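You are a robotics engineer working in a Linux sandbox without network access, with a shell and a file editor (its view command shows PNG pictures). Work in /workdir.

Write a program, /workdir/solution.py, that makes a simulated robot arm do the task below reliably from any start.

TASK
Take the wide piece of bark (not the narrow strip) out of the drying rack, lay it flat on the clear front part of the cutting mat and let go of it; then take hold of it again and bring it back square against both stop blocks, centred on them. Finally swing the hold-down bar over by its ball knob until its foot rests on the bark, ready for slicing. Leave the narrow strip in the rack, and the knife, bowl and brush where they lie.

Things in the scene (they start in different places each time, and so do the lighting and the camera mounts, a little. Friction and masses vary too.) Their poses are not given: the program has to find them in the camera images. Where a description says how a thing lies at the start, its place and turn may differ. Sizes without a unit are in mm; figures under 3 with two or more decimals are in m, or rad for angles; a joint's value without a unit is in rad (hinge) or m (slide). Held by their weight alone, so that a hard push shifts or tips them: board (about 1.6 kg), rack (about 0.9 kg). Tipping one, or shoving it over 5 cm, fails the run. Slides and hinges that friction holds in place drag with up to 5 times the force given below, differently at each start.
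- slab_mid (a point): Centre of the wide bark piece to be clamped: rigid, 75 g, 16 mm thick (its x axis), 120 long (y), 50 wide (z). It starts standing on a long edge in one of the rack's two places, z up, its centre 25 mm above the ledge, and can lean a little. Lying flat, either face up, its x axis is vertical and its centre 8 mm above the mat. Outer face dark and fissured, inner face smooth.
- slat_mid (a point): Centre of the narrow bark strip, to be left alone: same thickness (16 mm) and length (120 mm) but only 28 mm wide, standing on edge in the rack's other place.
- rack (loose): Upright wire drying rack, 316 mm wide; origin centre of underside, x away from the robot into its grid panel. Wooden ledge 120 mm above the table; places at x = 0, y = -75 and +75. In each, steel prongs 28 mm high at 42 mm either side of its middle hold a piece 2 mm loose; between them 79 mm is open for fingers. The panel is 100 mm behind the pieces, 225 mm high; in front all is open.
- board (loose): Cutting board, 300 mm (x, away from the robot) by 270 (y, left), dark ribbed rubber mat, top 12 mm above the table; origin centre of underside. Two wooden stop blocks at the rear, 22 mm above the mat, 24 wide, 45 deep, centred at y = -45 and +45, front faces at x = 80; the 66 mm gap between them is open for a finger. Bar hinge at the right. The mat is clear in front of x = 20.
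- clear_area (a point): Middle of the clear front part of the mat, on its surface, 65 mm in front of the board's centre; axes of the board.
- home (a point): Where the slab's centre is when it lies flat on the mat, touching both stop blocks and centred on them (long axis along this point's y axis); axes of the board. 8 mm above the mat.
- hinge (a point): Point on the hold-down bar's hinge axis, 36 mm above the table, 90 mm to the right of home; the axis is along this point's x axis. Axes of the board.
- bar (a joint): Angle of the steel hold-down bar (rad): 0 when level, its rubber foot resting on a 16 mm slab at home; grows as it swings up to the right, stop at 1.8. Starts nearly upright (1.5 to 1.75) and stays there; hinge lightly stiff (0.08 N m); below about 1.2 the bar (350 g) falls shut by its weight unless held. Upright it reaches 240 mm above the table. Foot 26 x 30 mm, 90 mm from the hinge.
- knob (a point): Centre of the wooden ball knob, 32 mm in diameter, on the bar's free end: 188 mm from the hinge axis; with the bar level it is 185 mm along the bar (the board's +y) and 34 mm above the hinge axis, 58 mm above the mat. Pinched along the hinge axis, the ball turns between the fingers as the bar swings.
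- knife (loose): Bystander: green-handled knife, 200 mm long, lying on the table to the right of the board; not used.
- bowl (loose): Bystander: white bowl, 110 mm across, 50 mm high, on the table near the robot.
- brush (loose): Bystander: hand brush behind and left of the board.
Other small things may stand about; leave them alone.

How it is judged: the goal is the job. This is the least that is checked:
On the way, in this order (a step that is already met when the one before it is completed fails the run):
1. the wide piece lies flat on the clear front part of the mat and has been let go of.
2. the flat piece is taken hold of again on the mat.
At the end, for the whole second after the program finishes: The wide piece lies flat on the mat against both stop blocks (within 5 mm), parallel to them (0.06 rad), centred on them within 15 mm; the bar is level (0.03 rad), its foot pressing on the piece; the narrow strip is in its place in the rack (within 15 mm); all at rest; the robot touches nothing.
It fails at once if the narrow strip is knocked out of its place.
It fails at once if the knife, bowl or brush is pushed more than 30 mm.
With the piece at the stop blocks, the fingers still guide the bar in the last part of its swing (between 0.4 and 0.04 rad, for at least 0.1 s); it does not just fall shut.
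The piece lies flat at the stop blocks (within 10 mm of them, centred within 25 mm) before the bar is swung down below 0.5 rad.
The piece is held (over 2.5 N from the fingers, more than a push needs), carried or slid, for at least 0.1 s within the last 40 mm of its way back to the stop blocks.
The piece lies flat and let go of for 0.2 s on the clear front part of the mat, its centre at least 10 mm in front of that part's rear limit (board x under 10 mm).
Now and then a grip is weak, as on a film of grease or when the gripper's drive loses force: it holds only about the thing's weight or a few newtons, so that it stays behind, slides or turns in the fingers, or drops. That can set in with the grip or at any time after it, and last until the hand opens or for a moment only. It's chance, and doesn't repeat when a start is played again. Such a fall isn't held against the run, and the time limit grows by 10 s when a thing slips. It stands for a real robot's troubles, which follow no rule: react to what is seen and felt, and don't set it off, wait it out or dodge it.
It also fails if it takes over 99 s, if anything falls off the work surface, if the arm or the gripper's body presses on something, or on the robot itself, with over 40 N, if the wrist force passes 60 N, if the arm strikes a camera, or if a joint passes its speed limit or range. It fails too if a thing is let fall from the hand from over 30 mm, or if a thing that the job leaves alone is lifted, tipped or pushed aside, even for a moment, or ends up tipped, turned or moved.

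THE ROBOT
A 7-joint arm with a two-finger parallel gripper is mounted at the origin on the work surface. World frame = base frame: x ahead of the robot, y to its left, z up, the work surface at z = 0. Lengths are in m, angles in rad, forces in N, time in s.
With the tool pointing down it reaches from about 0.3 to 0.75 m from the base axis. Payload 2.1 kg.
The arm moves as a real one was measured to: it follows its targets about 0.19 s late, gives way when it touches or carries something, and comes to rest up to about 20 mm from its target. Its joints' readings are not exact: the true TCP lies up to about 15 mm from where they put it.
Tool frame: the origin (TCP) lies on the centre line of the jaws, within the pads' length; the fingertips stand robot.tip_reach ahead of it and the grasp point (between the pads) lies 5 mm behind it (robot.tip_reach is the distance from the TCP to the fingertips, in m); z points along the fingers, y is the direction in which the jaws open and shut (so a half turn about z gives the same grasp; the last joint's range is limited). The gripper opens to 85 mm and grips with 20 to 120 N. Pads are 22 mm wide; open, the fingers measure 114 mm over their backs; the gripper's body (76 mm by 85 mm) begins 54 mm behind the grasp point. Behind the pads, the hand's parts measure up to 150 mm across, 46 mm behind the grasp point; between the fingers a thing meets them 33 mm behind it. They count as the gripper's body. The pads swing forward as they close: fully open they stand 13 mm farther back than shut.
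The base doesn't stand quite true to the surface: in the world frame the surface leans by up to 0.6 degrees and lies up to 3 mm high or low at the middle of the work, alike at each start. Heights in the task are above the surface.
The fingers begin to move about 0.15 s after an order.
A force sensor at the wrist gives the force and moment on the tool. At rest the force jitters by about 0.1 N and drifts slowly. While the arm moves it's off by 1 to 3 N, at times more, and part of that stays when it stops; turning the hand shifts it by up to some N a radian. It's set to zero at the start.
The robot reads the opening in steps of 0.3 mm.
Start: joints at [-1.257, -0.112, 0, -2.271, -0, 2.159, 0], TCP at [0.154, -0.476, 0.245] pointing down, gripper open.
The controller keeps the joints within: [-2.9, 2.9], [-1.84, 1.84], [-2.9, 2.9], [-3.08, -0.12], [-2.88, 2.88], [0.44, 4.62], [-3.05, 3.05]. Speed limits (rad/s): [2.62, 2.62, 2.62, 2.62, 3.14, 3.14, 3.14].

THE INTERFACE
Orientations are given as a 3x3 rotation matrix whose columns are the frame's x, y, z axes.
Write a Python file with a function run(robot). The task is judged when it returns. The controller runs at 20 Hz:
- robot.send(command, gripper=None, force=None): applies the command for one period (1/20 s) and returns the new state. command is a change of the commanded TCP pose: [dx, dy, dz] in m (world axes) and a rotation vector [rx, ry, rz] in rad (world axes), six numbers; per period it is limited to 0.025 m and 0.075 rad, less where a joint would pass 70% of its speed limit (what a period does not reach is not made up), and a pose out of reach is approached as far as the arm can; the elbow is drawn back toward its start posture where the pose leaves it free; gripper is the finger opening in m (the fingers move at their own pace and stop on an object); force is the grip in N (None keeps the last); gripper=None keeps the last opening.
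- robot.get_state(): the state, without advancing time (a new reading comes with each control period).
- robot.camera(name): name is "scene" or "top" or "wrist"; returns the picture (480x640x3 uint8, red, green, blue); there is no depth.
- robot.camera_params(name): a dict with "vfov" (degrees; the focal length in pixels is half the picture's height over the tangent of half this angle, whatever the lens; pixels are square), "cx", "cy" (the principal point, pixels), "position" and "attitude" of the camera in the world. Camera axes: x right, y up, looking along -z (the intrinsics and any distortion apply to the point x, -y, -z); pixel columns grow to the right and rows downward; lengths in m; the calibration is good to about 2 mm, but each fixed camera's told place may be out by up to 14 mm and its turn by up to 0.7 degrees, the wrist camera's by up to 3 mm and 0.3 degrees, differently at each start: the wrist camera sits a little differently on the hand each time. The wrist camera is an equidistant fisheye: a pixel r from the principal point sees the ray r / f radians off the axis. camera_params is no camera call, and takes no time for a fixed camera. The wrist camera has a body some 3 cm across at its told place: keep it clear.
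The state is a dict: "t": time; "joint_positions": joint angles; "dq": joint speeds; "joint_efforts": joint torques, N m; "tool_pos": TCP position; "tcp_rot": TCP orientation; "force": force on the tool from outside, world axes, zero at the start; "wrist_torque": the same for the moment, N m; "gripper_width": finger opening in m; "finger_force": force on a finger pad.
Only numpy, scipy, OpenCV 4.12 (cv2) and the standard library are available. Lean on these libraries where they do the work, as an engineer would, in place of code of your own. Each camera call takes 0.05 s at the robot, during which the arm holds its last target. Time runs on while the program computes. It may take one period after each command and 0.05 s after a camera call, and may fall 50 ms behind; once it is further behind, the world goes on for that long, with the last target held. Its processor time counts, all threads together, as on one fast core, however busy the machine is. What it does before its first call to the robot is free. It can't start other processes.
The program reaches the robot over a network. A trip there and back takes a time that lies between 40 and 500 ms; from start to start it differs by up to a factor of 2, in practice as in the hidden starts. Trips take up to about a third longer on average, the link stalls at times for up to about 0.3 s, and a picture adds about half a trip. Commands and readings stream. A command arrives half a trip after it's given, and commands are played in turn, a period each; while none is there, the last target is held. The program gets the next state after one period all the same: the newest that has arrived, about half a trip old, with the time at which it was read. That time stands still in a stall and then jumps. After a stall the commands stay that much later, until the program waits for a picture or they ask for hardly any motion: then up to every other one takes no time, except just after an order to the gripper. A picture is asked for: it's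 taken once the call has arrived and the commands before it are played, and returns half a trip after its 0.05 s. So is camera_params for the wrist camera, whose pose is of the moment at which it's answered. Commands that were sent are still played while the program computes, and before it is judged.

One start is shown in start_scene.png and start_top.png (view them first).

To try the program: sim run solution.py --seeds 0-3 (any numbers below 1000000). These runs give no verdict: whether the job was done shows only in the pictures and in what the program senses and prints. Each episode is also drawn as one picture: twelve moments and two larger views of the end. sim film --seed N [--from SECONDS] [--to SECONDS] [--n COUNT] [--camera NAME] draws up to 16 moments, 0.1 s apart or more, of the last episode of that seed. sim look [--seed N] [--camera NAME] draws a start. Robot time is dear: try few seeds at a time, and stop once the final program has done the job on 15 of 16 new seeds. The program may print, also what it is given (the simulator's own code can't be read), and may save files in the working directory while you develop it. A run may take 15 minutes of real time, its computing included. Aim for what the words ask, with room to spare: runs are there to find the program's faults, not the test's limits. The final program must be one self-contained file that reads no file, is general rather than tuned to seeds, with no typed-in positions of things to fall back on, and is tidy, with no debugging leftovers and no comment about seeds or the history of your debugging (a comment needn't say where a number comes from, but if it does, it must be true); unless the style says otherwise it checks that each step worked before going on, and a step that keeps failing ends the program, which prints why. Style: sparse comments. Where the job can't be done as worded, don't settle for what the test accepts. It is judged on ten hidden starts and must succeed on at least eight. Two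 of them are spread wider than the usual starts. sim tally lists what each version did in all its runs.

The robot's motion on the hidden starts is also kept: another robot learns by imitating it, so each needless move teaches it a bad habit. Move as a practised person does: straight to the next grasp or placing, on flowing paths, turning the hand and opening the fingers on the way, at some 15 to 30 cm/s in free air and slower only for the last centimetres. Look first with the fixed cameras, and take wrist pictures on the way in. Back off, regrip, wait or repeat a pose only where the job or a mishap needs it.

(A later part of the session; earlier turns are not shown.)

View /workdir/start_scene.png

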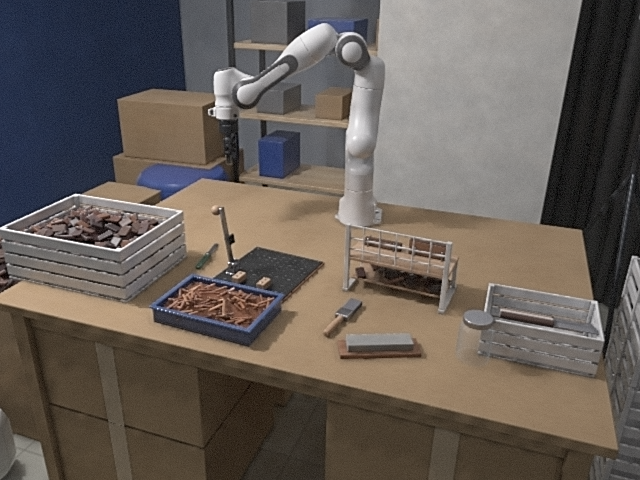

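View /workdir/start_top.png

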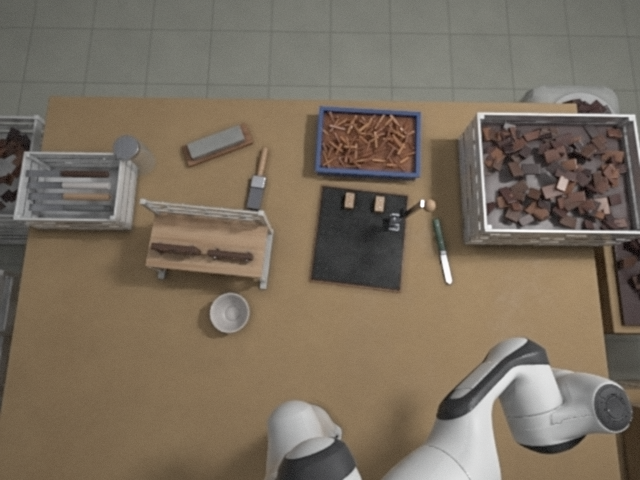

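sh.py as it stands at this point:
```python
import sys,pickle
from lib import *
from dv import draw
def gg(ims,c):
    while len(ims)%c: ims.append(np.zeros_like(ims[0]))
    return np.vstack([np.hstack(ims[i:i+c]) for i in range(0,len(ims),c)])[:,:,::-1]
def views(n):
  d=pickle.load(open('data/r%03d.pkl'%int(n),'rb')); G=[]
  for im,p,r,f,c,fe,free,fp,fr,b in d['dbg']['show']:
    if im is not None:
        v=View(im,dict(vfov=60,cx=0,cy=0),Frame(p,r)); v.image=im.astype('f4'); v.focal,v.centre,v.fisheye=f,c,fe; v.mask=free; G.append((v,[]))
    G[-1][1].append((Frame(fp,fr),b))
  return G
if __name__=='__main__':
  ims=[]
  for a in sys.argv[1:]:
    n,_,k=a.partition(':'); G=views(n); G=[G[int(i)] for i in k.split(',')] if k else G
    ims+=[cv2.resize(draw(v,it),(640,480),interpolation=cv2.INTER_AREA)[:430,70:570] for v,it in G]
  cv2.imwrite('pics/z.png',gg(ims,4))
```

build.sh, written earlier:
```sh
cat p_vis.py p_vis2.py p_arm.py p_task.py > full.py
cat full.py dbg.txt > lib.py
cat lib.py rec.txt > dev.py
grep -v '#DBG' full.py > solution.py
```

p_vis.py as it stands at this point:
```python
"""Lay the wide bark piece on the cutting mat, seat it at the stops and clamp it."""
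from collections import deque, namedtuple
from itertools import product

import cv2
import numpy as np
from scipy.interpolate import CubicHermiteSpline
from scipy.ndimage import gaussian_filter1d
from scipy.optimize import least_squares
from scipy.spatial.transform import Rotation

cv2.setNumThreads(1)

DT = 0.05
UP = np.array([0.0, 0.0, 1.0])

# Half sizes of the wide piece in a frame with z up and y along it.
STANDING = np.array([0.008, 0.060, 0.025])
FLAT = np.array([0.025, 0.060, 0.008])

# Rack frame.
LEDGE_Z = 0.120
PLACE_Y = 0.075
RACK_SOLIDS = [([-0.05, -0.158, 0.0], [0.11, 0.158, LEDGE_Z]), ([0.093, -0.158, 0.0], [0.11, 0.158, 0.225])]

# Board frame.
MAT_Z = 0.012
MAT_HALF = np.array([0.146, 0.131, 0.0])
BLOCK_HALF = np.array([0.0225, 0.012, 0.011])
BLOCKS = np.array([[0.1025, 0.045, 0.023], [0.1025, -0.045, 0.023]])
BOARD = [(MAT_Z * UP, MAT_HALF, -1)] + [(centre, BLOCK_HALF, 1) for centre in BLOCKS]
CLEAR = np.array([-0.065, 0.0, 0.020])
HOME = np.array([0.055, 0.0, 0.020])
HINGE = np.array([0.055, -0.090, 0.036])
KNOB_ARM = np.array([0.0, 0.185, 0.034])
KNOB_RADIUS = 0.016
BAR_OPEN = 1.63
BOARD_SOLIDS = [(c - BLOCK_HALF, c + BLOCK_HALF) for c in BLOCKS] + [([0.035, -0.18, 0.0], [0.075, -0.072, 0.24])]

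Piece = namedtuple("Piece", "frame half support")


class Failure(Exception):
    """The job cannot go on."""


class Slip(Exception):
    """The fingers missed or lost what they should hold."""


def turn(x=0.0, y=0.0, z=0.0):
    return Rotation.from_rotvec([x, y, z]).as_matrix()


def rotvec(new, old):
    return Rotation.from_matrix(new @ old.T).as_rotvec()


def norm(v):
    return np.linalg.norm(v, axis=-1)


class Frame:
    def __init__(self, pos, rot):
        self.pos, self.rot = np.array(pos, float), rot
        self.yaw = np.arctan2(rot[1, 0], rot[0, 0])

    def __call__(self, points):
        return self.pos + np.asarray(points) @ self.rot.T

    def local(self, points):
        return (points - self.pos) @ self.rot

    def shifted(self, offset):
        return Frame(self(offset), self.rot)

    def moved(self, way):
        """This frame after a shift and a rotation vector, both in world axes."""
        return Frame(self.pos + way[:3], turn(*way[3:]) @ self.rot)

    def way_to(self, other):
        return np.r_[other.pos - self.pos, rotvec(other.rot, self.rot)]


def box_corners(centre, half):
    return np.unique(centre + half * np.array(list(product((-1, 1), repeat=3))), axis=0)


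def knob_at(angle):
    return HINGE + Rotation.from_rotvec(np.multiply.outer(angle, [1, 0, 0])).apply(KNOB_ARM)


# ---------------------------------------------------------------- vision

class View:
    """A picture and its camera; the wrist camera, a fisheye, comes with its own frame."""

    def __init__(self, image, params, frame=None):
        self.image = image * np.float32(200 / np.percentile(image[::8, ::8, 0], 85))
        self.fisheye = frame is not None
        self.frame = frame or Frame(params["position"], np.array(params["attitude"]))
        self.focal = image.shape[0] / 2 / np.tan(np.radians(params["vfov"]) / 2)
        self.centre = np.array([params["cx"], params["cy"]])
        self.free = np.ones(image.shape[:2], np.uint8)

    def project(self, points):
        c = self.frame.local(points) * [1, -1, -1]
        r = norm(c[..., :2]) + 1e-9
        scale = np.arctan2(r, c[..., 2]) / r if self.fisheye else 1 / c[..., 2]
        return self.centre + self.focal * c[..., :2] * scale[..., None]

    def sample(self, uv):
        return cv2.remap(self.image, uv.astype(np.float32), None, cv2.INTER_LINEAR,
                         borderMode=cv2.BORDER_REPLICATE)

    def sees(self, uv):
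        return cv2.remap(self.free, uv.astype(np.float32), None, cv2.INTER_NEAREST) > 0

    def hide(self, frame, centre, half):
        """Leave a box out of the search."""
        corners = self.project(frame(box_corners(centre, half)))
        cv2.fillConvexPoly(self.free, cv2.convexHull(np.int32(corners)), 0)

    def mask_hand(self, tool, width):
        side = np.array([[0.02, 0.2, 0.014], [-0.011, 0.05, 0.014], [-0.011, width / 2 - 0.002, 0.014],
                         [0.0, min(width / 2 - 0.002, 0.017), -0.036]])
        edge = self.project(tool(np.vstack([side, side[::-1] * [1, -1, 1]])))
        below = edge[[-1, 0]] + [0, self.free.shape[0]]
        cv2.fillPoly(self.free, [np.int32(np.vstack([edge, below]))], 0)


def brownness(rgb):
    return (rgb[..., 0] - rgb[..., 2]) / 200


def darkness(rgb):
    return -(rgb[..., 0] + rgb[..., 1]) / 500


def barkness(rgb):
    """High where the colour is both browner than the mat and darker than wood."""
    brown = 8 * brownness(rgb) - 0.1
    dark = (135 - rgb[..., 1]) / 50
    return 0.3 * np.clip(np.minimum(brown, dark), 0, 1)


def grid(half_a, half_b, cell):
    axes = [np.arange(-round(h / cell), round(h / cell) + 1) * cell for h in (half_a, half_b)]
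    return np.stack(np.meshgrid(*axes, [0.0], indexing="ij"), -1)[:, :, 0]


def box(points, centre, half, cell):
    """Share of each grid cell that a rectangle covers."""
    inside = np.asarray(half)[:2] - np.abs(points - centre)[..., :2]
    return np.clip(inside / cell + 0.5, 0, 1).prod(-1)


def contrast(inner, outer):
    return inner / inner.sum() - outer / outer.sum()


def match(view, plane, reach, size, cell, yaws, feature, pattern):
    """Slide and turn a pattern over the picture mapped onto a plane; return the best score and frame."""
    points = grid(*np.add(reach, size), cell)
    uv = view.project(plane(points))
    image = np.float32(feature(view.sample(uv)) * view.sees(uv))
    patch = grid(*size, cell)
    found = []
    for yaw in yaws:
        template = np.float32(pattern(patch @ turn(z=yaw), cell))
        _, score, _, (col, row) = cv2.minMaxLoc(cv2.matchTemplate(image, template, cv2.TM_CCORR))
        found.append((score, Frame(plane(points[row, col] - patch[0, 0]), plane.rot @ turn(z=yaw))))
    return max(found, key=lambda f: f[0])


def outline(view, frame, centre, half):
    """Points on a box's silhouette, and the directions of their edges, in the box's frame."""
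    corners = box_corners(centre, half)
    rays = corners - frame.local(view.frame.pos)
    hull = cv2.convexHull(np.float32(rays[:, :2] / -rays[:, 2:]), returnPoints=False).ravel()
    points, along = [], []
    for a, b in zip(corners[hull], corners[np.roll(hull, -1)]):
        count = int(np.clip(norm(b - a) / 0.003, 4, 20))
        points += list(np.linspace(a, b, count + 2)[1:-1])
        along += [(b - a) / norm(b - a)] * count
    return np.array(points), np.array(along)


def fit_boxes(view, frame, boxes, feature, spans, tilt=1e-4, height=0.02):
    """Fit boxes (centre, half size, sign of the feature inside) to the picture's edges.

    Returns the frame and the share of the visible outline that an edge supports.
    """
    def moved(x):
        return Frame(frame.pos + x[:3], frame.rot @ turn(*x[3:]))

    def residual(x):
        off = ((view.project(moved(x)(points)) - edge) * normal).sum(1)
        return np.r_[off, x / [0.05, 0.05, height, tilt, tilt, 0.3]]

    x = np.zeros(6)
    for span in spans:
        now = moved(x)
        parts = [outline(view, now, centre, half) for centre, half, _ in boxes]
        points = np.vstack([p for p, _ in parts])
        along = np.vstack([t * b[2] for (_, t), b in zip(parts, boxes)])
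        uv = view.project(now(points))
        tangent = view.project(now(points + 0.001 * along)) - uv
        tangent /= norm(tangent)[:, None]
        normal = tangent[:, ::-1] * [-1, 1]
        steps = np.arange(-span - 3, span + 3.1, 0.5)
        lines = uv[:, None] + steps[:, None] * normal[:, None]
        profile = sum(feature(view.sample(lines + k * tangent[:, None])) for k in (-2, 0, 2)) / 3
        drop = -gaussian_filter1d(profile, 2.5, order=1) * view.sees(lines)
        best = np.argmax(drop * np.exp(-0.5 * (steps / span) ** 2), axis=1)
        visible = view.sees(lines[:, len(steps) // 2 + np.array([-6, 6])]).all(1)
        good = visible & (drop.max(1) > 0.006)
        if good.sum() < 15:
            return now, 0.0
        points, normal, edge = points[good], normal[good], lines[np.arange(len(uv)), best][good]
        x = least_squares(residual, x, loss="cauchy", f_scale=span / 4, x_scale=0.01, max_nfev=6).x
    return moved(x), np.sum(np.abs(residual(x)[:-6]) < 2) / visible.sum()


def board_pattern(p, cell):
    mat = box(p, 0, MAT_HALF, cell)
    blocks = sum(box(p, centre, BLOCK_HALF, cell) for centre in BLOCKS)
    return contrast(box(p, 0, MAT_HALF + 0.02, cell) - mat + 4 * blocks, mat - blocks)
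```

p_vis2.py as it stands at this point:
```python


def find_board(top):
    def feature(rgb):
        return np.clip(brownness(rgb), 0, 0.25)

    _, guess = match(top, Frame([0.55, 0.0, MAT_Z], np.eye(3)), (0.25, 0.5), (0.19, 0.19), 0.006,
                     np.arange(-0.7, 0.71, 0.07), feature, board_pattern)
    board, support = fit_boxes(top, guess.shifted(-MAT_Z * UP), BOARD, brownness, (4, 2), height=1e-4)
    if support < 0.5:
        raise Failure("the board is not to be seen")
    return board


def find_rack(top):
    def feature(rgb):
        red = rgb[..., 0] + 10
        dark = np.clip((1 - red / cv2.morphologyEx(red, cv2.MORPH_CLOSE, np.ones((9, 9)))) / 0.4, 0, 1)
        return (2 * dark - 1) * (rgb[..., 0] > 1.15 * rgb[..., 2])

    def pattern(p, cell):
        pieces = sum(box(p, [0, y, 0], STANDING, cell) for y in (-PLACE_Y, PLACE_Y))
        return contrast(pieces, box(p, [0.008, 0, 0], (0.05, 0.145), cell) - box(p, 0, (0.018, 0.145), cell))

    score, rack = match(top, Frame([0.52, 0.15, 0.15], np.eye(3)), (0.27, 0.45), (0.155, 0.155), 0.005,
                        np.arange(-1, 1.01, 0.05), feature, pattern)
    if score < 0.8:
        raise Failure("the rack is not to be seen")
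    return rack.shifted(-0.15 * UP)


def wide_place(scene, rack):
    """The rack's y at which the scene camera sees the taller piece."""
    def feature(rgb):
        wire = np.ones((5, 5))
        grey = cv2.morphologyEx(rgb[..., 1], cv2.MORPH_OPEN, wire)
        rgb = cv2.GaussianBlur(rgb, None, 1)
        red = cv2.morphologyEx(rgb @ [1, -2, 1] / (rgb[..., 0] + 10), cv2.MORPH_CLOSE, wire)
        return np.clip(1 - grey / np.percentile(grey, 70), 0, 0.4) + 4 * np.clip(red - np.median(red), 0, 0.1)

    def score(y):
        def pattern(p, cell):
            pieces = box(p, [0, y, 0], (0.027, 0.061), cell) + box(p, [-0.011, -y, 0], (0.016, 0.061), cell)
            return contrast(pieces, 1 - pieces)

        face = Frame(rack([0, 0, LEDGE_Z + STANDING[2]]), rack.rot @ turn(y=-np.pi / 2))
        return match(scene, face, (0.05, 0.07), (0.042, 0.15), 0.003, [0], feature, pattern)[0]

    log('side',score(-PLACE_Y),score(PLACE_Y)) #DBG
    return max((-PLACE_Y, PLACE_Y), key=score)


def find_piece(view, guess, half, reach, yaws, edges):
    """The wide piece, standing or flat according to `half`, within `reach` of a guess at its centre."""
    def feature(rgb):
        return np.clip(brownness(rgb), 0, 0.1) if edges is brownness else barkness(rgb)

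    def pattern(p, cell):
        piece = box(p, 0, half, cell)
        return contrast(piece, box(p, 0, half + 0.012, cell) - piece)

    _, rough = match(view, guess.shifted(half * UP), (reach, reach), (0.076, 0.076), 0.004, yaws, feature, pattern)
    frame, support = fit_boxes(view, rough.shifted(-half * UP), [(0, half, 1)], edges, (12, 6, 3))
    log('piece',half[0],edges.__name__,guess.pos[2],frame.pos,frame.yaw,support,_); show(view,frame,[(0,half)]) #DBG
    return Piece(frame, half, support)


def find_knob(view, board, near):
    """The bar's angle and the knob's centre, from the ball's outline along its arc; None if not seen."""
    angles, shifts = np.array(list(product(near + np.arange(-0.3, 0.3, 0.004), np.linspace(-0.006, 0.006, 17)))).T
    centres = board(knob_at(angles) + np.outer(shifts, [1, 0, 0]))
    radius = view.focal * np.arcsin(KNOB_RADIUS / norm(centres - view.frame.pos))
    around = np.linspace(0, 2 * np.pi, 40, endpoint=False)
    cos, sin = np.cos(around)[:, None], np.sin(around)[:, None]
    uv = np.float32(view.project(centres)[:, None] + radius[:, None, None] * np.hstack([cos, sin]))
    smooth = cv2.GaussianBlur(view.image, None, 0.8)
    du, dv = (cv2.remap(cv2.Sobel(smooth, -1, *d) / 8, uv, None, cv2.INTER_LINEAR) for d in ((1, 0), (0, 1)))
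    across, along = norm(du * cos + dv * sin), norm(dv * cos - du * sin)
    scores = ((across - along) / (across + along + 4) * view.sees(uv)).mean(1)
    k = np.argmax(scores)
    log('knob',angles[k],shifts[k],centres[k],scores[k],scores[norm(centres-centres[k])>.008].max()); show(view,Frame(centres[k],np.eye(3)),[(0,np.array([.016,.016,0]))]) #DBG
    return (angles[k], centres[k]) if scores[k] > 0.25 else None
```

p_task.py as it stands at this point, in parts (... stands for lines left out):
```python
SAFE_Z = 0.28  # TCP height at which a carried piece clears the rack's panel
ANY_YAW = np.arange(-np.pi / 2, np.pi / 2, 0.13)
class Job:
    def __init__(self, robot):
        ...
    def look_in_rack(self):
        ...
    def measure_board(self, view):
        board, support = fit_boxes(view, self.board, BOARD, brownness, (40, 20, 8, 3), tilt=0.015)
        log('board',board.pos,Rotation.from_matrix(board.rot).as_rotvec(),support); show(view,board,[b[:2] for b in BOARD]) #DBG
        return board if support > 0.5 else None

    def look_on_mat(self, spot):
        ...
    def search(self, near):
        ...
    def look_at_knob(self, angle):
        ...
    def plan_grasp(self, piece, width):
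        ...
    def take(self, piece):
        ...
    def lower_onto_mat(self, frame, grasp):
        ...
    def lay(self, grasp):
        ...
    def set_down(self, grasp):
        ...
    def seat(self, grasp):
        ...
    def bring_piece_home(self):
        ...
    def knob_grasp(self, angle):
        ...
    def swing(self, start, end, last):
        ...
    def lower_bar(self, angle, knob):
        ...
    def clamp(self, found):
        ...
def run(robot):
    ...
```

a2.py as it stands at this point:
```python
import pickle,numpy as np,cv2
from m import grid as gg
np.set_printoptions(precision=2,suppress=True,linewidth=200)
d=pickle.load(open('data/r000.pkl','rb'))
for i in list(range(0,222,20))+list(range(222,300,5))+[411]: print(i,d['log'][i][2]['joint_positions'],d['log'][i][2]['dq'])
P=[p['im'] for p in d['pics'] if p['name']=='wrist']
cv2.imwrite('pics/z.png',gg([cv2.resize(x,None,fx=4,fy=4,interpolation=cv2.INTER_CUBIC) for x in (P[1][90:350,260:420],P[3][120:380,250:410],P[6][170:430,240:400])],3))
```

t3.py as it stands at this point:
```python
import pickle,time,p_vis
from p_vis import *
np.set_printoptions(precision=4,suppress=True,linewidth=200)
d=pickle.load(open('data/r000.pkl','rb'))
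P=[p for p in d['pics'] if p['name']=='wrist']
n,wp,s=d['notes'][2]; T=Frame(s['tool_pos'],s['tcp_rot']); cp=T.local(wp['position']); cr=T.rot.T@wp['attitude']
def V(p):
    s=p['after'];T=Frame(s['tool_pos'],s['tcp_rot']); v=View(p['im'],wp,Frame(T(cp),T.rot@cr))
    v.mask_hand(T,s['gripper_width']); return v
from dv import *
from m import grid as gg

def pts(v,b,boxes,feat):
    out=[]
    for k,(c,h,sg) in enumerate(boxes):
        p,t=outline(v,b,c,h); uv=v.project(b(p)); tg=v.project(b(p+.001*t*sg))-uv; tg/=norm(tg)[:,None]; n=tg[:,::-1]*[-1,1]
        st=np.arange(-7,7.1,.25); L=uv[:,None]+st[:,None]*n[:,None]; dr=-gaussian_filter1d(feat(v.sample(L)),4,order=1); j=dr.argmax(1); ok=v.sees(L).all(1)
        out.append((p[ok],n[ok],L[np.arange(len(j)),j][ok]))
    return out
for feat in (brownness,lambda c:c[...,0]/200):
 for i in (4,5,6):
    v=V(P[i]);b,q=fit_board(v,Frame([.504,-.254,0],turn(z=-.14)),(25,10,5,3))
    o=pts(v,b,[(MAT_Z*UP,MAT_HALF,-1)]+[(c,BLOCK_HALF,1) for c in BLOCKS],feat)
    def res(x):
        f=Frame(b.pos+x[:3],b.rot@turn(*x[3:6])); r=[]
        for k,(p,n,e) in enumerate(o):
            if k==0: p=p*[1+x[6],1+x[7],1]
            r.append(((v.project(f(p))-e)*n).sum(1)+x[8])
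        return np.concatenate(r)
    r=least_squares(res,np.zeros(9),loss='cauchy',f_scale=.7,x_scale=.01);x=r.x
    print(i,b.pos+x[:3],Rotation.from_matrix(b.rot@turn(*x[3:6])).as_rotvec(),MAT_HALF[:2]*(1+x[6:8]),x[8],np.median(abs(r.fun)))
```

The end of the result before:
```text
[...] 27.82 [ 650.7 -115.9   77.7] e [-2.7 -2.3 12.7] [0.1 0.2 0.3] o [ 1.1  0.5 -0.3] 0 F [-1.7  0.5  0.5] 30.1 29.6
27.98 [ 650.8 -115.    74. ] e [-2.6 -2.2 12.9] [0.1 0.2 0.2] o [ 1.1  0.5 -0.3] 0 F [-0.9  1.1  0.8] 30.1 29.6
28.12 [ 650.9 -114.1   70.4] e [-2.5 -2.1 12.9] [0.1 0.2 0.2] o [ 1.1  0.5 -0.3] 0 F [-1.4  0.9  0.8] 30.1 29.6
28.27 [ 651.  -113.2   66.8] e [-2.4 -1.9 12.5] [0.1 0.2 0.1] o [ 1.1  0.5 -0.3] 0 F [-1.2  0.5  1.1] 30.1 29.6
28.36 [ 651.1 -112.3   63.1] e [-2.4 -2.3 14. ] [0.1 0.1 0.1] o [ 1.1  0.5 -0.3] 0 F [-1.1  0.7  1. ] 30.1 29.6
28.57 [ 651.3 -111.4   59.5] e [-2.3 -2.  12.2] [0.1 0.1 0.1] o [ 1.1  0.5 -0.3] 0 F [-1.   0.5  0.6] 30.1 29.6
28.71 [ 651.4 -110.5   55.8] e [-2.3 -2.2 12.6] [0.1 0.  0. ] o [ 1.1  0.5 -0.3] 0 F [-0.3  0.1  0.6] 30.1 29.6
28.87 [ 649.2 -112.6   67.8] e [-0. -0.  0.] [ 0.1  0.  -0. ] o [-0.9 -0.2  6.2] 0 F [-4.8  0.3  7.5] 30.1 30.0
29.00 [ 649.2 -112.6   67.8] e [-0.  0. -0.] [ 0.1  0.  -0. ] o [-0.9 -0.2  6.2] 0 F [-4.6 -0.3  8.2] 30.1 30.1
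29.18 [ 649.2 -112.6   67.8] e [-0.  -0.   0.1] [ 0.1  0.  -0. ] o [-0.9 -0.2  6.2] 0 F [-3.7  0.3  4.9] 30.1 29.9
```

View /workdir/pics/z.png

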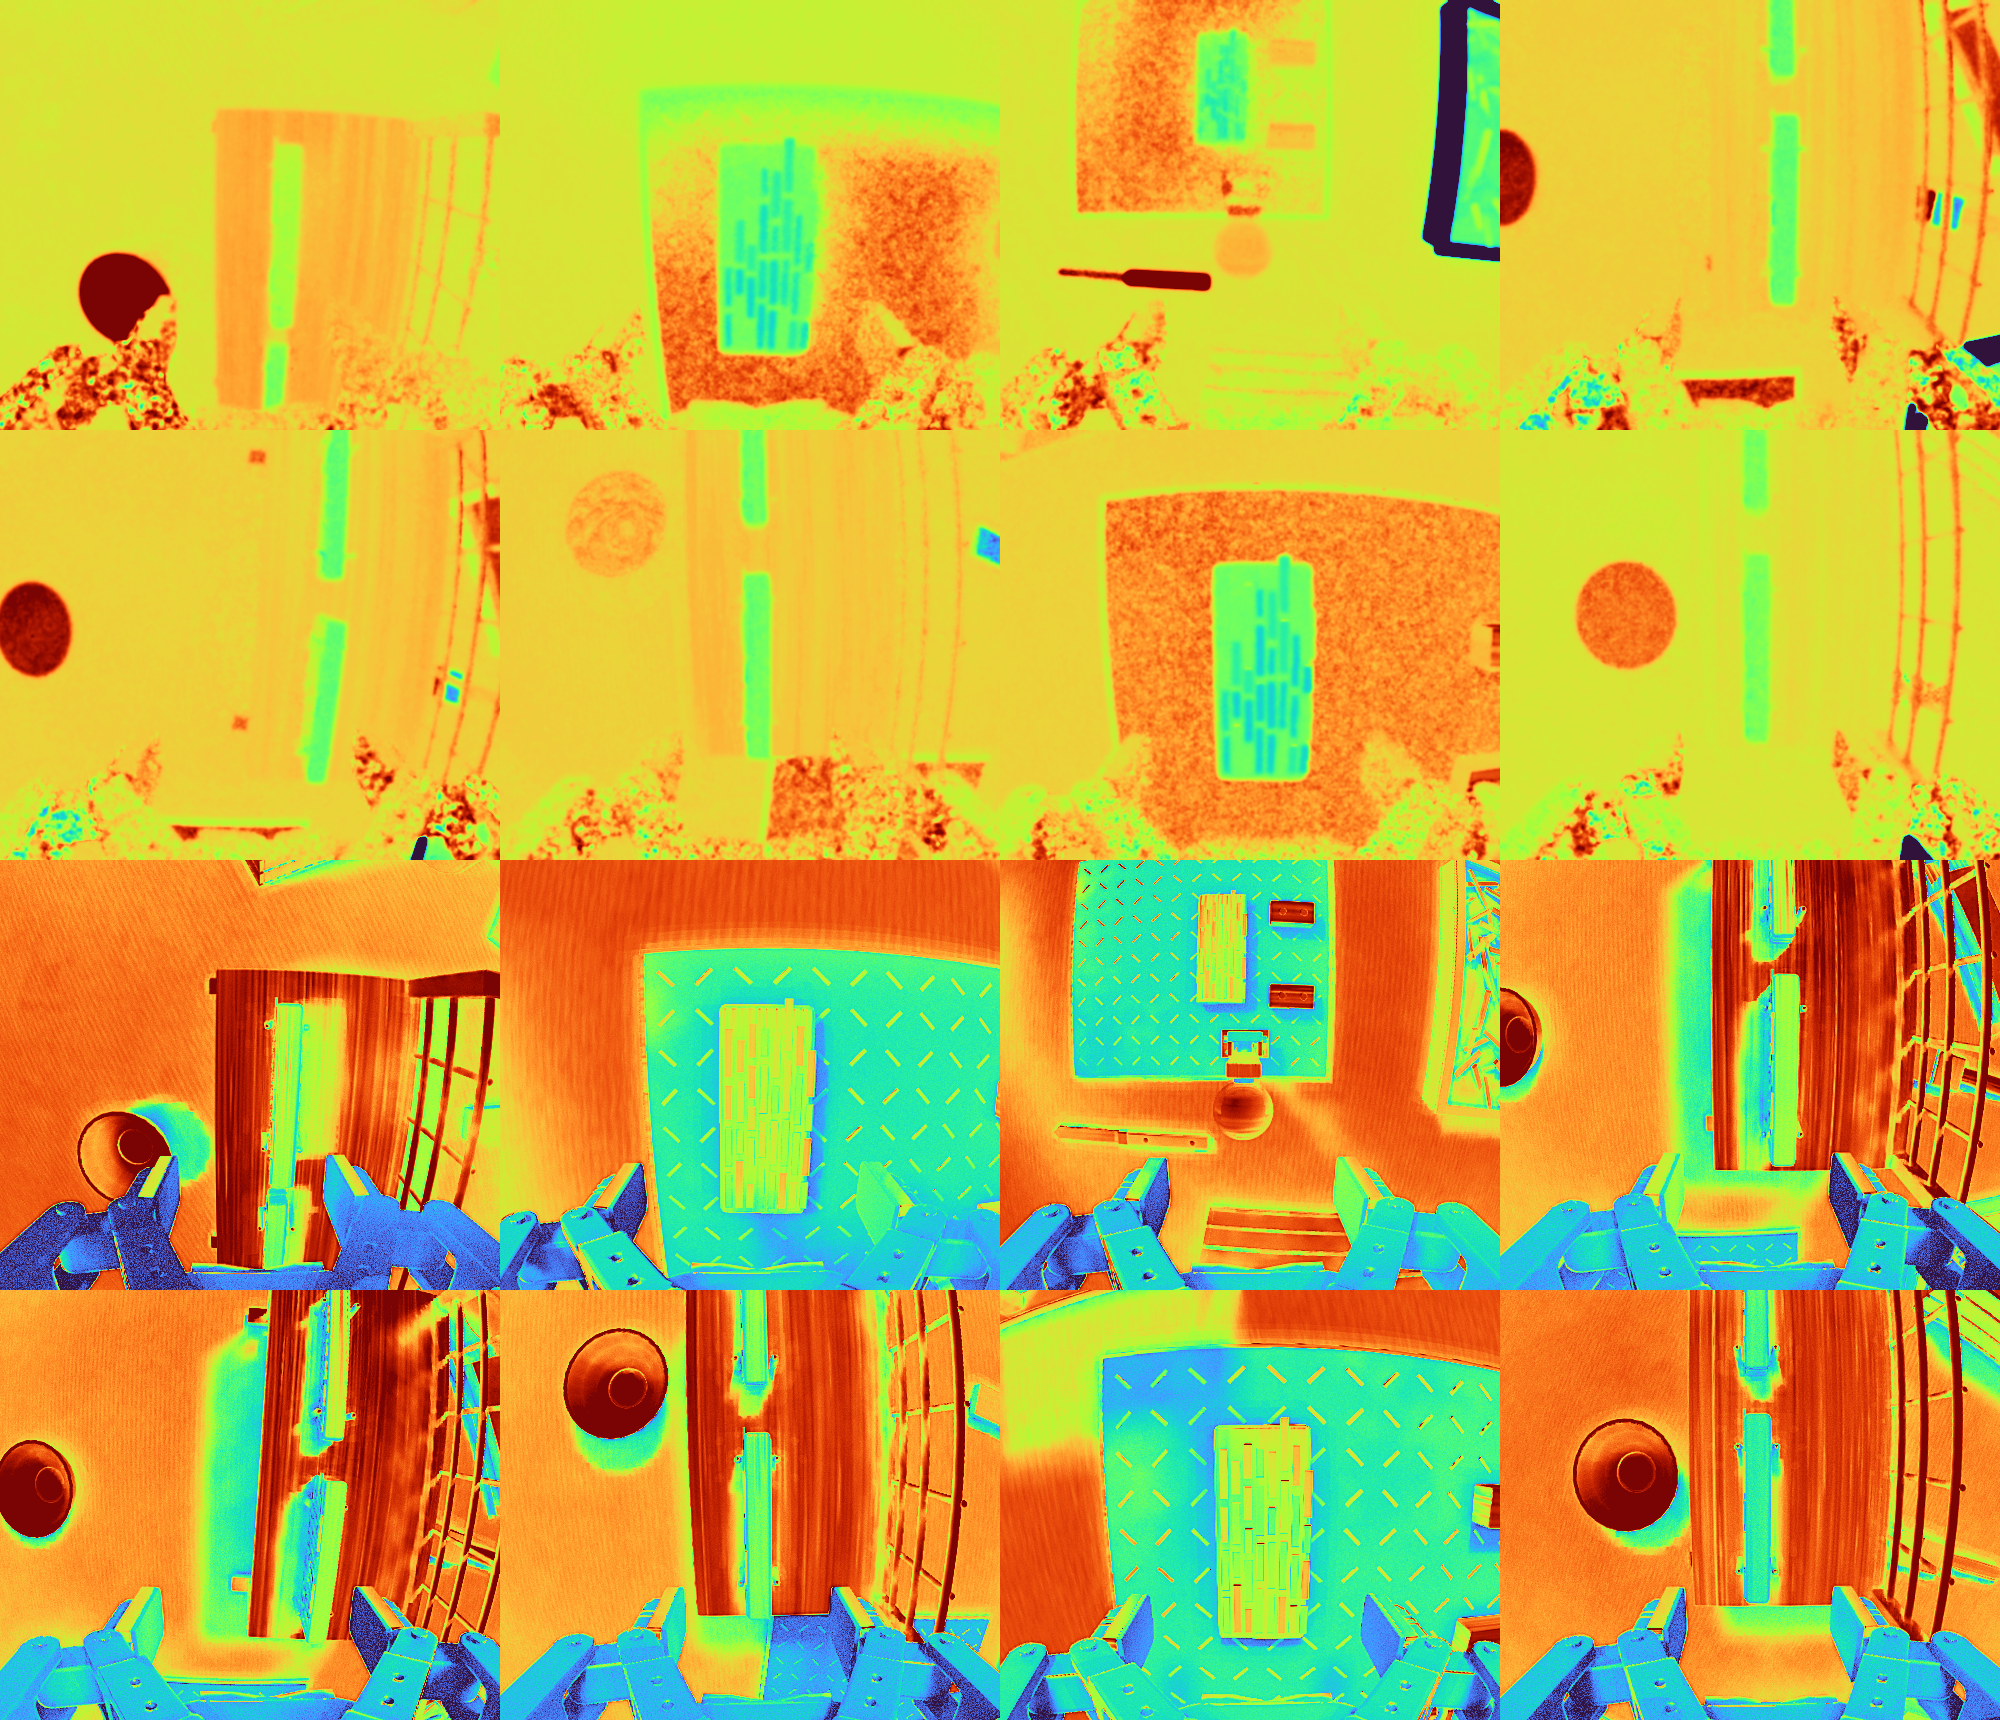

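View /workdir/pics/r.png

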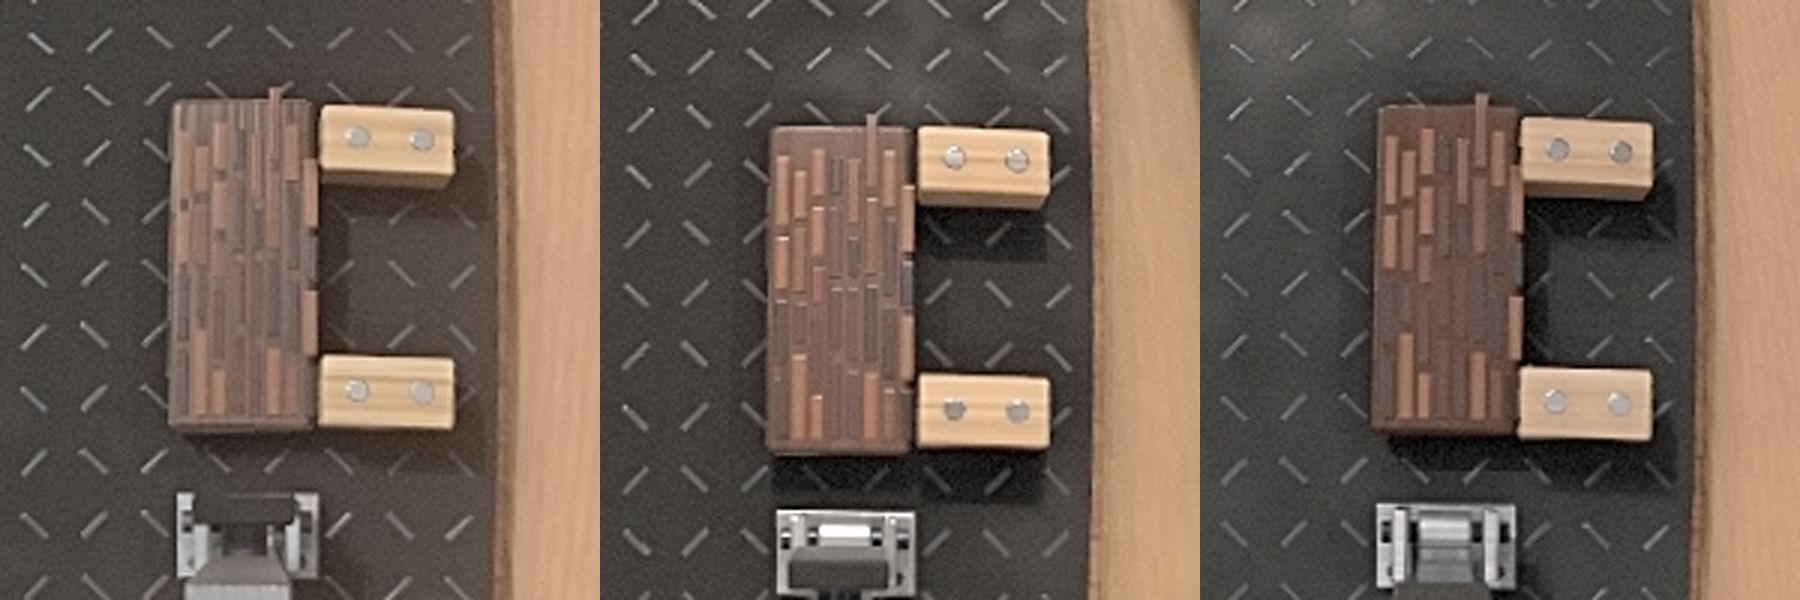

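```bash
cd /workdir; cat > ba.py <<'E'
from sh import *
from scipy.sparse import lil_matrix
def pts(v,b,c,h,sg,feat):
    p,t=outline(v,b,c,h); uv=v.project(b(p)); tg=v.project(b(p+.001*t*sg))-uv; tg/=norm(tg)[:,None]; n=tg[:,::-1]*[-1,1]
    st=np.arange(-5,5.1,.25); L=uv[:,None]+st[:,None]*n[:,None]; dr=-gaussian_filter1d(sum(feat(v.sample(L+k*tg[:,None])) for k in(-2,0,2)),4,order=1); j=dr.argmax(1); ok=v.sees(L).all(1)&(j>2)&(j<38)
    return p[ok],n[ok],L[np.arange(len(j)),j][ok]
V=[]
for n in (2,4,5,6):
    for v,it in views(n):
        if len(it[0][1])==3: v.free=v.mask; V.append((v,it[0][0],n))
for feat in (brownness,lambda c:c[...,0]):
 O=[[pts(v,b,c,h,s,feat) for c,h,s in BOARD] for v,b,_ in V]
 for free in ([0,1],[0,1,2],[0,1,2,3,4,5],[0,1,2,3,4,5,6,7]):
  def res(x):
    g=np.zeros(8);g[free]=x[:len(free)]; out=[]
    for k,((v,b,_),o) in enumerate(zip(V,O)):
        y=x[len(free)+6*k:][:6]; f=b.moved(y)
        for i,(p,n,e) in enumerate(o):
            if i==0: p=p*[1+g[0]/.146,1+g[1]/.131,1]
            else: c=BLOCKS[i-1]; p=c+(p-c)*[1+g[3]/.0225,1+g[4]/.012,1]+np.outer(p[:,2]>.02,[0,0,g[5]])+[g[7],0,0]
            u=v.centre+(v.project(f(p))-v.centre)*(1+g[6]*10)
            out.append(((u-e)*n).sum(1)+g[2]*1000)
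    return np.concatenate(out)
  r=least_squares(res,np.zeros(len(free)+6*len(V)),loss='cauchy',f_scale=.5,x_scale=.01,max_nfev=15);x=r.x
  print(np.round(x[:len(free)]*1e3,2),round(r.cost,1))
  P=[b.moved(x[len(free)+6*k:][:6]) for k,(v,b,_) in enumerate(V)]
  print('   z',np.array([p.pos[2] for p in P]),'\n   tx',np.array([Rotation.from_matrix(p.rot).as_rotvec()[0] for p in P]).round(3))
E
OMP_NUM_THREADS=1 python3 ba.py
```

```text
[-1.04  0.49] 126.7
   z [ 0.0061  0.0014  0.0117  0.0065  0.0014  0.0119  0.0061 -0.0006  0.0077  0.0059  0.0002  0.004   0.0002  0.0096] 
   tx [-0.033 -0.034 -0.073 -0.034 -0.034 -0.083 -0.031 -0.034 -0.045 -0.033 -0.038 -0.032 -0.038 -0.075]
[-2.33 -0.77 -0.5 ] 105.1
   z [0.0065 0.0032 0.0112 0.0067 0.0033 0.0113 0.0066 0.0014 0.0087 0.0058 0.0028 0.0055 0.0025 0.0091] 
   tx [-0.029 -0.042 -0.044 -0.029 -0.042 -0.053 -0.028 -0.041 -0.037 -0.024 -0.041 -0.03  -0.042 -0.048]
[-1.22  0.23  0.54 -1.26 -0.76 -0.6 ] 92.9
   z [0.0058 0.0036 0.0105 0.0059 0.0036 0.0101 0.006  0.0019 0.0079 0.0048 0.0033 0.0052 0.0027 0.0081] 
   tx [-0.03  -0.039 -0.039 -0.028 -0.039 -0.042 -0.03  -0.038 -0.032 -0.023 -0.039 -0.03  -0.041 -0.039]
[-1.17  0.37  0.59 -1.3  -0.8  -0.63  0.67  0.01] 92.6
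   z [ 0.0041  0.0006  0.0084  0.0042  0.0006  0.0078  0.0043 -0.0011  0.0057  0.0031  0.0003  0.0034 -0.0003  0.006 ] 
   tx [-0.029 -0.041 -0.038 -0.028 -0.041 -0.04  -0.029 -0.04  -0.03  -0.023 -0.041 -0.03  -0.043 -0.038]
[-0.49  0.83] 86.6
   z [ 0.0053  0.0003  0.0075  0.0058  0.0005  0.0082  0.0053 -0.0011  0.0059  0.0055 -0.0006  0.003  -0.0006  0.0053] 
   tx [-0.027 -0.033 -0.039 -0.029 -0.033 -0.054 -0.026 -0.034 -0.043 -0.034 -0.032 -0.031 -0.036 -0.038]
[-1.39 -0.25 -0.34] 68.5
   z [0.0055 0.0017 0.0087 0.0059 0.002  0.0096 0.0056 0.0003 0.007  0.0052 0.0009 0.004  0.001  0.0092] 
   tx [-0.023 -0.041 -0.035 -0.023 -0.042 -0.052 -0.022 -0.042 -0.038 -0.023 -0.04  -0.029 -0.043 -0.07 ]
[-1.48 -0.26 -0.31 -0.24  0.06 -0.33] 62.3
   z [0.0056 0.0021 0.0089 0.006  0.0023 0.009  0.0058 0.0006 0.0071 0.0053 0.0012 0.0043 0.0013 0.0076] 
   tx [-0.025 -0.04  -0.034 -0.025 -0.04  -0.043 -0.024 -0.041 -0.036 -0.026 -0.039 -0.03  -0.042 -0.045]
[-1.3  -0.22 -0.32 -0.21  0.09 -0.29 -0.13  0.19] 63.0
   z [0.0056 0.0023 0.009  0.006  0.0025 0.0101 0.0058 0.0008 0.0072 0.0053 0.0014 0.0044 0.0015 0.0105] 
   tx [-0.025 -0.04  -0.034 -0.025 -0.04  -0.055 -0.024 -0.041 -0.037 -0.026 -0.038 -0.03  -0.041 -0.08 ]
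```

```bash
cd /workdir; python3 - <<'E'
s=open('p_vis.py').read()
a=s.index("def barkness"); b=s.index("def grid(")
s=s[:a]+'''def redness(rgb):
    """Hue: bark is redder than the table, the ledge and the mat, in shade as in light."""
    hue = (rgb[..., 1] - rgb[..., 2] + 3) / (np.maximum(rgb[..., 0] - rgb[..., 2], 0) + 4)
    return 2 * np.clip(0.65 - hue, 0, 0.35)


'''+s[b:]
s=s.replace("0.146, 0.131","0.145, 0.131")
s=s.replace("def fit_boxes(view, frame, boxes, feature, spans,","def fit_boxes(view, frame, boxes, passes,")
s=s.replace("    for span in spans:","    for feature, span in passes:")
s=s.replace("profile = sum(feature(view.sample(lines + k * tangent[:, None])) for k in (-2, 0, 2)) / 3","profile = feature(sum(view.sample(lines + k * tangent[:, None]) for k in (-2, 0, 2)) / 3)")
s=s.replace("    Returns the frame and the share","    Each pass names a feature and how many pixels to search.\n    Returns the frame and the share")
open('p_vis.py','w').write(s)
s=open('p_vis2.py').read()
s=s.replace("BOARD, brownness, (4, 2), height","BOARD, [(brownness, 4), (brownness, 2)], height")
a=s.index('    def feature(rgb):\n        return np.clip(brownness(rgb), 0, 0.1) if'); b=s.index("    def pattern(p, cell):\n        piece = box")
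s=s[:a]+'''    def feature(rgb):
        return redness(rgb) * np.clip((180 - rgb[..., 1]) / 60, 0, 1) * np.clip(12 * brownness(rgb), 0, 1)

'''+s[b:]
s=s.replace("[(0, half, 1)], edges, (12, 6, 3))","[(0, half, 1)], [(redness, 12), (redness, 6), (edges, 3)])")
s=s.replace("box(p, 0, half + 0.012, cell) - piece)","box(p, 0, half + 0.01, cell) - piece)")
open('p_vis2.py','w').write(s)
s=open('p_task.py').read()
s=s.replace("BOARD, brownness, (40, 20, 8, 3), tilt","BOARD, product([brownness], (40, 20, 8, 3)), tilt")
open('p_task.py','w').write(s)
E
sh build.sh; cat > f2.py <<'E'
from sh import *
import lib
lib.log=lambda *a:None
ims=[]
for n,k,g in ((6,0,(.4875,.3775,-.45)),(6,1,(.4225,.2425,-.45)),(3,0,(.586,.19,-.05)),(5,0,(.441,.09,-.05)),(4,0,(.489,.266,.4)),(2,0,(.489,.266,.4)),(3,1,(.586,.19,-.05)),(5,1,(.441,.09,-.05))):
    v=views(n)[k][0]; v.free=v.mask.copy(); G=Frame([g[0],g[1],.145],turn(z=g[2]))
    for e in (redness,darkness):
        p=find_piece(v,G,STANDING,.048,[-.08,0,.08],e); print(n,k,e.__name__,p.frame.pos,round(p.frame.yaw,3),round(p.support,2))
    ims.append(draw(v,[(p.frame,[(0,STANDING)])])[100:600,380:630])
for n,k in ((6,4),(5,2),(4,1),(6,5),(6,7),(5,3),(4,2)):
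    v,it=views(n)[k]; v.free=v.mask.copy(); G=it[1][0].shifted([.01,.01,0])
    for e in (redness,brownness):
        p=find_piece(v,G,FLAT,.03,[-.1,0,.1],e); print(n,k,e.__name__,it[0][0].local(p.frame.pos),round(p.frame.yaw-it[0][0].yaw,3),round(p.support,2))
cv2.imwrite('pics/z.png',gg(ims,8))
E
python3 f2.py
```

View /workdir/pics/z.png

```text
6 0 redness [0.4921 0.3266 0.1178] -0.487 0.68
6 0 darkness [0.4941 0.3277 0.1136] -0.474 0.66
6 1 redness [0.4393 0.2276 0.1181] -0.451 0.98
6 1 darkness [0.4391 0.228  0.1214] -0.449 0.71
3 0 redness [0.6064 0.1926 0.1357] -0.038 0.9
3 0 darkness [0.6059 0.1931 0.1383] -0.04 0.74
5 0 redness [0.4407 0.0806 0.1438] -0.026 1.0
5 0 darkness [0.4407 0.0808 0.1487] -0.027 0.78
4 0 redness [0.4893 0.2671 0.142 ] 0.408 1.0
4 0 darkness [0.4896 0.2673 0.1435] 0.41 0.92
2 0 redness [0.4892 0.2673 0.1431] 0.409 0.98
2 0 darkness [0.4895 0.2674 0.1439] 0.409 0.94
3 1 redness [0.6072 0.1938 0.1441] -0.014 0.94
3 1 darkness [0.606  0.1946 0.148 ] -0.012 0.79
5 1 redness [0.4428 0.0773 0.138 ] -0.041 1.0
5 1 darkness [0.4431 0.0781 0.1393] -0.037 0.94
6 4 redness [-0.0784  0.039   0.021 ] -0.034 0.83
6 4 brownness [-0.078   0.0388  0.0184] -0.033 0.92
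5 2 redness [-0.0543  0.027   0.0222] -0.0 0.82
5 2 brownness [-0.054   0.0263  0.0194] 0.003 0.99
4 1 redness [-0.0607  0.0233  0.0224] 0.015 0.85
4 1 brownness [-0.0604  0.0225  0.0194] 0.014 0.96
6 5 redness [0.0307 0.0045 0.031 ] -0.013 0.96
6 5 brownness [0.03   0.0066 0.0233] -0.016 0.89
6 7 redness [0.0522 0.0016 0.027 ] -0.015 0.93
6 7 brownness [0.0525 0.0022 0.0207] -0.02 0.79
5 3 redness [ 0.0515 -0.0033  0.0347] -0.004 0.91
5 3 brownness [ 0.0519 -0.0007  0.025 ] -0.006 0.91
4 2 redness [0.0535 0.001  0.0338] -0.009 0.88
4 2 brownness [0.0543 0.0028 0.0223] -0.01 0.87
```

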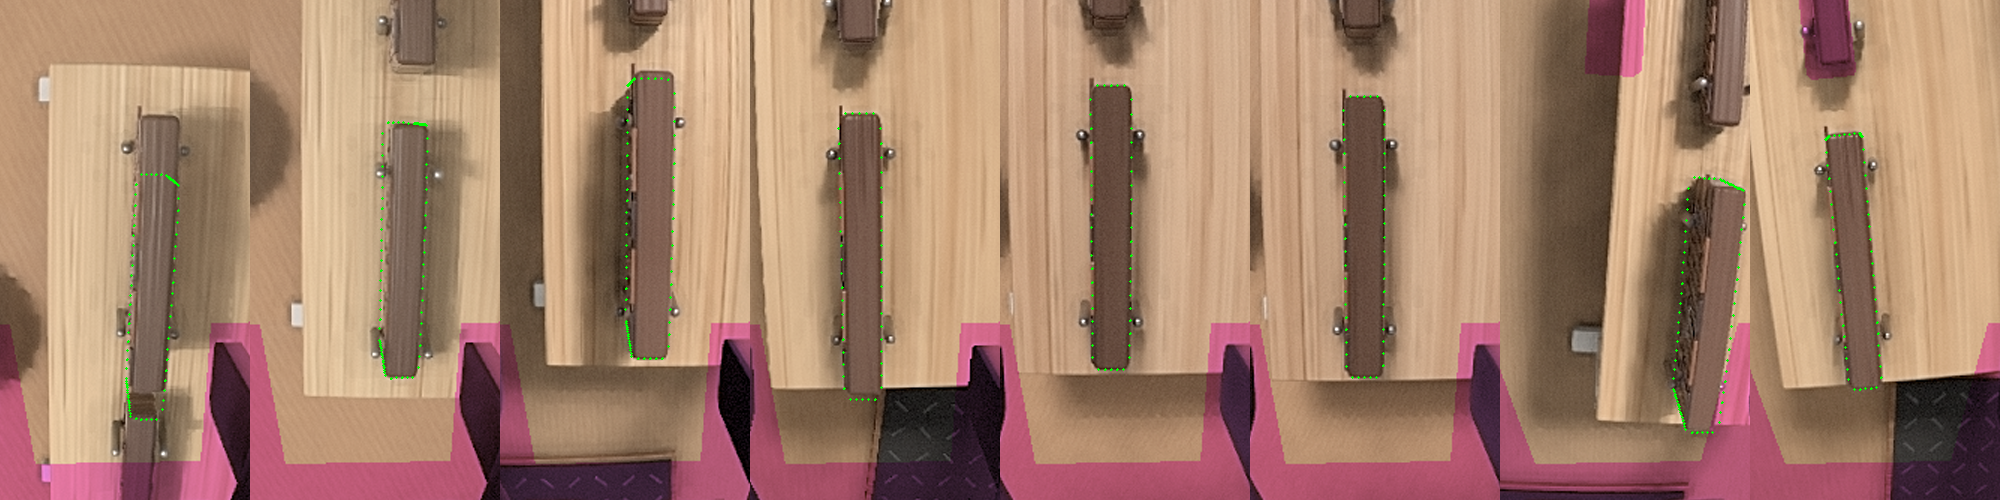

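```bash
cd /workdir; python3 - <<'E'
def sub(s,a,b):
    assert a in s,a
    return s.replace(a,b)
s=open('p_vis.py').read()
s=sub(s,"        count = int(np.clip(norm(b - a) / 0.003, 4, 20))\n","        count = min(int(norm(view.project(frame(b)) - view.project(frame(a))) / 4), 20)\n")
s=sub(s,"tilt=1e-4, height=0.02):","height=0.02, tilt=1e-4, stretch=1e-4):")
s=sub(s,"    Each pass names a feature and how many pixels to search.\n","    Each pass names a feature and how many pixels to search. `height`, `tilt` and `stretch` (of the\n    x size) say how far these may differ from the guess.\n")
s=sub(s,"turn(*x[3:]))\n\n    def residual","turn(*x[3:6]))\n\n    def residual")
s=sub(s,"view.project(moved(x)(points))","view.project(moved(x)(points * [1 + x[6], 1, 1]))")
s=sub(s,"tilt, tilt, 0.3]]","tilt, tilt, 0.3, stretch]]")
s=sub(s,"x = np.zeros(6)\n    for feature","x = np.zeros(7)\n    for feature")
s=sub(s,"        uv = view.project(now(points))\n        tangent = view.project(now(points + 0.001 * along)) - uv\n","        stretched = points * [1 + x[6], 1, 1]\n        uv = view.project(now(stretched))\n        tangent = view.project(now(stretched + 0.001 * along)) - uv\n")
s=sub(s,"x_scale=0.01, max_nfev=6","x_scale=\"jac\", max_nfev=6")
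s=sub(s,"[:-6]","[:-7]")
open('p_vis.py','w').write(s)
s=open('p_vis2.py').read()
a=s.index("def find_piece"); b=s.index("def find_knob")
s=s[:a]+'''def find_piece(view, guess, half, reach, yaws, edges, beside=None, height=0.02):
    """The wide piece, standing or flat according to `half`, within `reach` of a guess at its centre.

    `beside` is the offset along it at which the other piece stands.
    """
    def feature(rgb):
        red = redness(rgb)
        red = np.clip((red - np.percentile(red, 30)) / 0.2, 0, 1)
        return red * np.clip((180 - rgb[..., 1]) / 50, 0, 1) * np.clip(12 * brownness(rgb), 0, 1)

    def pattern(p, cell):
        piece = box(p, 0, half, cell)
        around = box(p, 0, half + 0.01, cell) + box(p, 0, half + [0, 0.012, 0], cell) * 2 - 3 * piece
        return contrast(piece, around)

    _, rough = match(view, guess.shifted(half * UP), (reach, reach), (0.076, 0.076), 0.004, yaws, feature, pattern)
    passes = [(redness, 16), (redness, 8), (edges, 4)]
    frame, support = fit_boxes(view, rough.shifted(-half * UP), [(0, half, 1)], passes, height, stretch=0.002 / half[0])
    log('piece',half[0],edges.__name__,guess.pos[2],frame.pos,frame.yaw,support,_); show(view,frame,[(0,half)]) #DBG
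    return Piece(frame, half, support)


'''.replace(", beside=None","").replace('''centre.

    `beside` is the offset along it at which the other piece stands.
    """''','centre."""')+s[b:]
open('p_vis2.py','w').write(s)
E
sh build.sh; python3 f2.py
```

View /workdir/pics/z.png

```text
6 0 redness [0.5046 0.3566 0.1415] -0.465 1.0
6 0 darkness [0.5048 0.357  0.1471] -0.463 0.83
6 1 redness [0.4397 0.2269 0.1185] -0.462 1.0
6 1 darkness [0.4401 0.2274 0.1208] -0.459 0.83
3 0 redness [0.606  0.1956 0.1435] -0.047 0.97
3 0 darkness [0.6054 0.1956 0.1451] -0.043 0.72
5 0 redness [0.4407 0.0804 0.143 ] -0.029 1.0
5 0 darkness [0.4409 0.0807 0.1456] -0.029 0.69
4 0 redness [0.4894 0.267  0.142 ] 0.408 1.0
4 0 darkness [0.4896 0.2671 0.1433] 0.41 0.88
2 0 redness [0.4893 0.2672 0.1424] 0.41 1.0
2 0 darkness [0.4893 0.2673 0.1433] 0.409 0.92
3 1 redness [0.6067 0.1946 0.1457] -0.031 0.94
3 1 darkness [0.6058 0.1948 0.1495] -0.031 0.77
5 1 redness [0.4428 0.079  0.1408] -0.04 1.0
5 1 darkness [0.4431 0.0794 0.1432] -0.038 0.86
6 4 redness [-0.0775  0.0388  0.02  ] -0.033 0.91
6 4 brownness [-0.0773  0.0388  0.0188] -0.032 0.82
5 2 redness [-0.0538  0.0268  0.0214] -0.001 0.91
5 2 brownness [-0.0537  0.0263  0.0205] 0.001 0.78
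4 1 redness [-0.0602  0.0231  0.0215] 0.014 0.95
4 1 brownness [-0.0597  0.0228  0.0208] 0.017 0.79
6 5 redness [0.0305 0.0049 0.0297] -0.005 0.97
6 5 brownness [0.0297 0.0067 0.0198] -0.022 0.92
6 7 redness [0.0525 0.001  0.0273] -0.014 0.94
6 7 brownness [0.0529 0.0021 0.0197] -0.02 0.78
5 3 redness [ 0.0522 -0.0033  0.0342] -0.003 0.98
5 3 brownness [ 0.052  -0.0008  0.0217] -0.012 0.86
4 2 redness [0.0543 0.0012 0.033 ] -0.006 0.92
4 2 brownness [0.0546 0.0035 0.0209] -0.013 0.84
```

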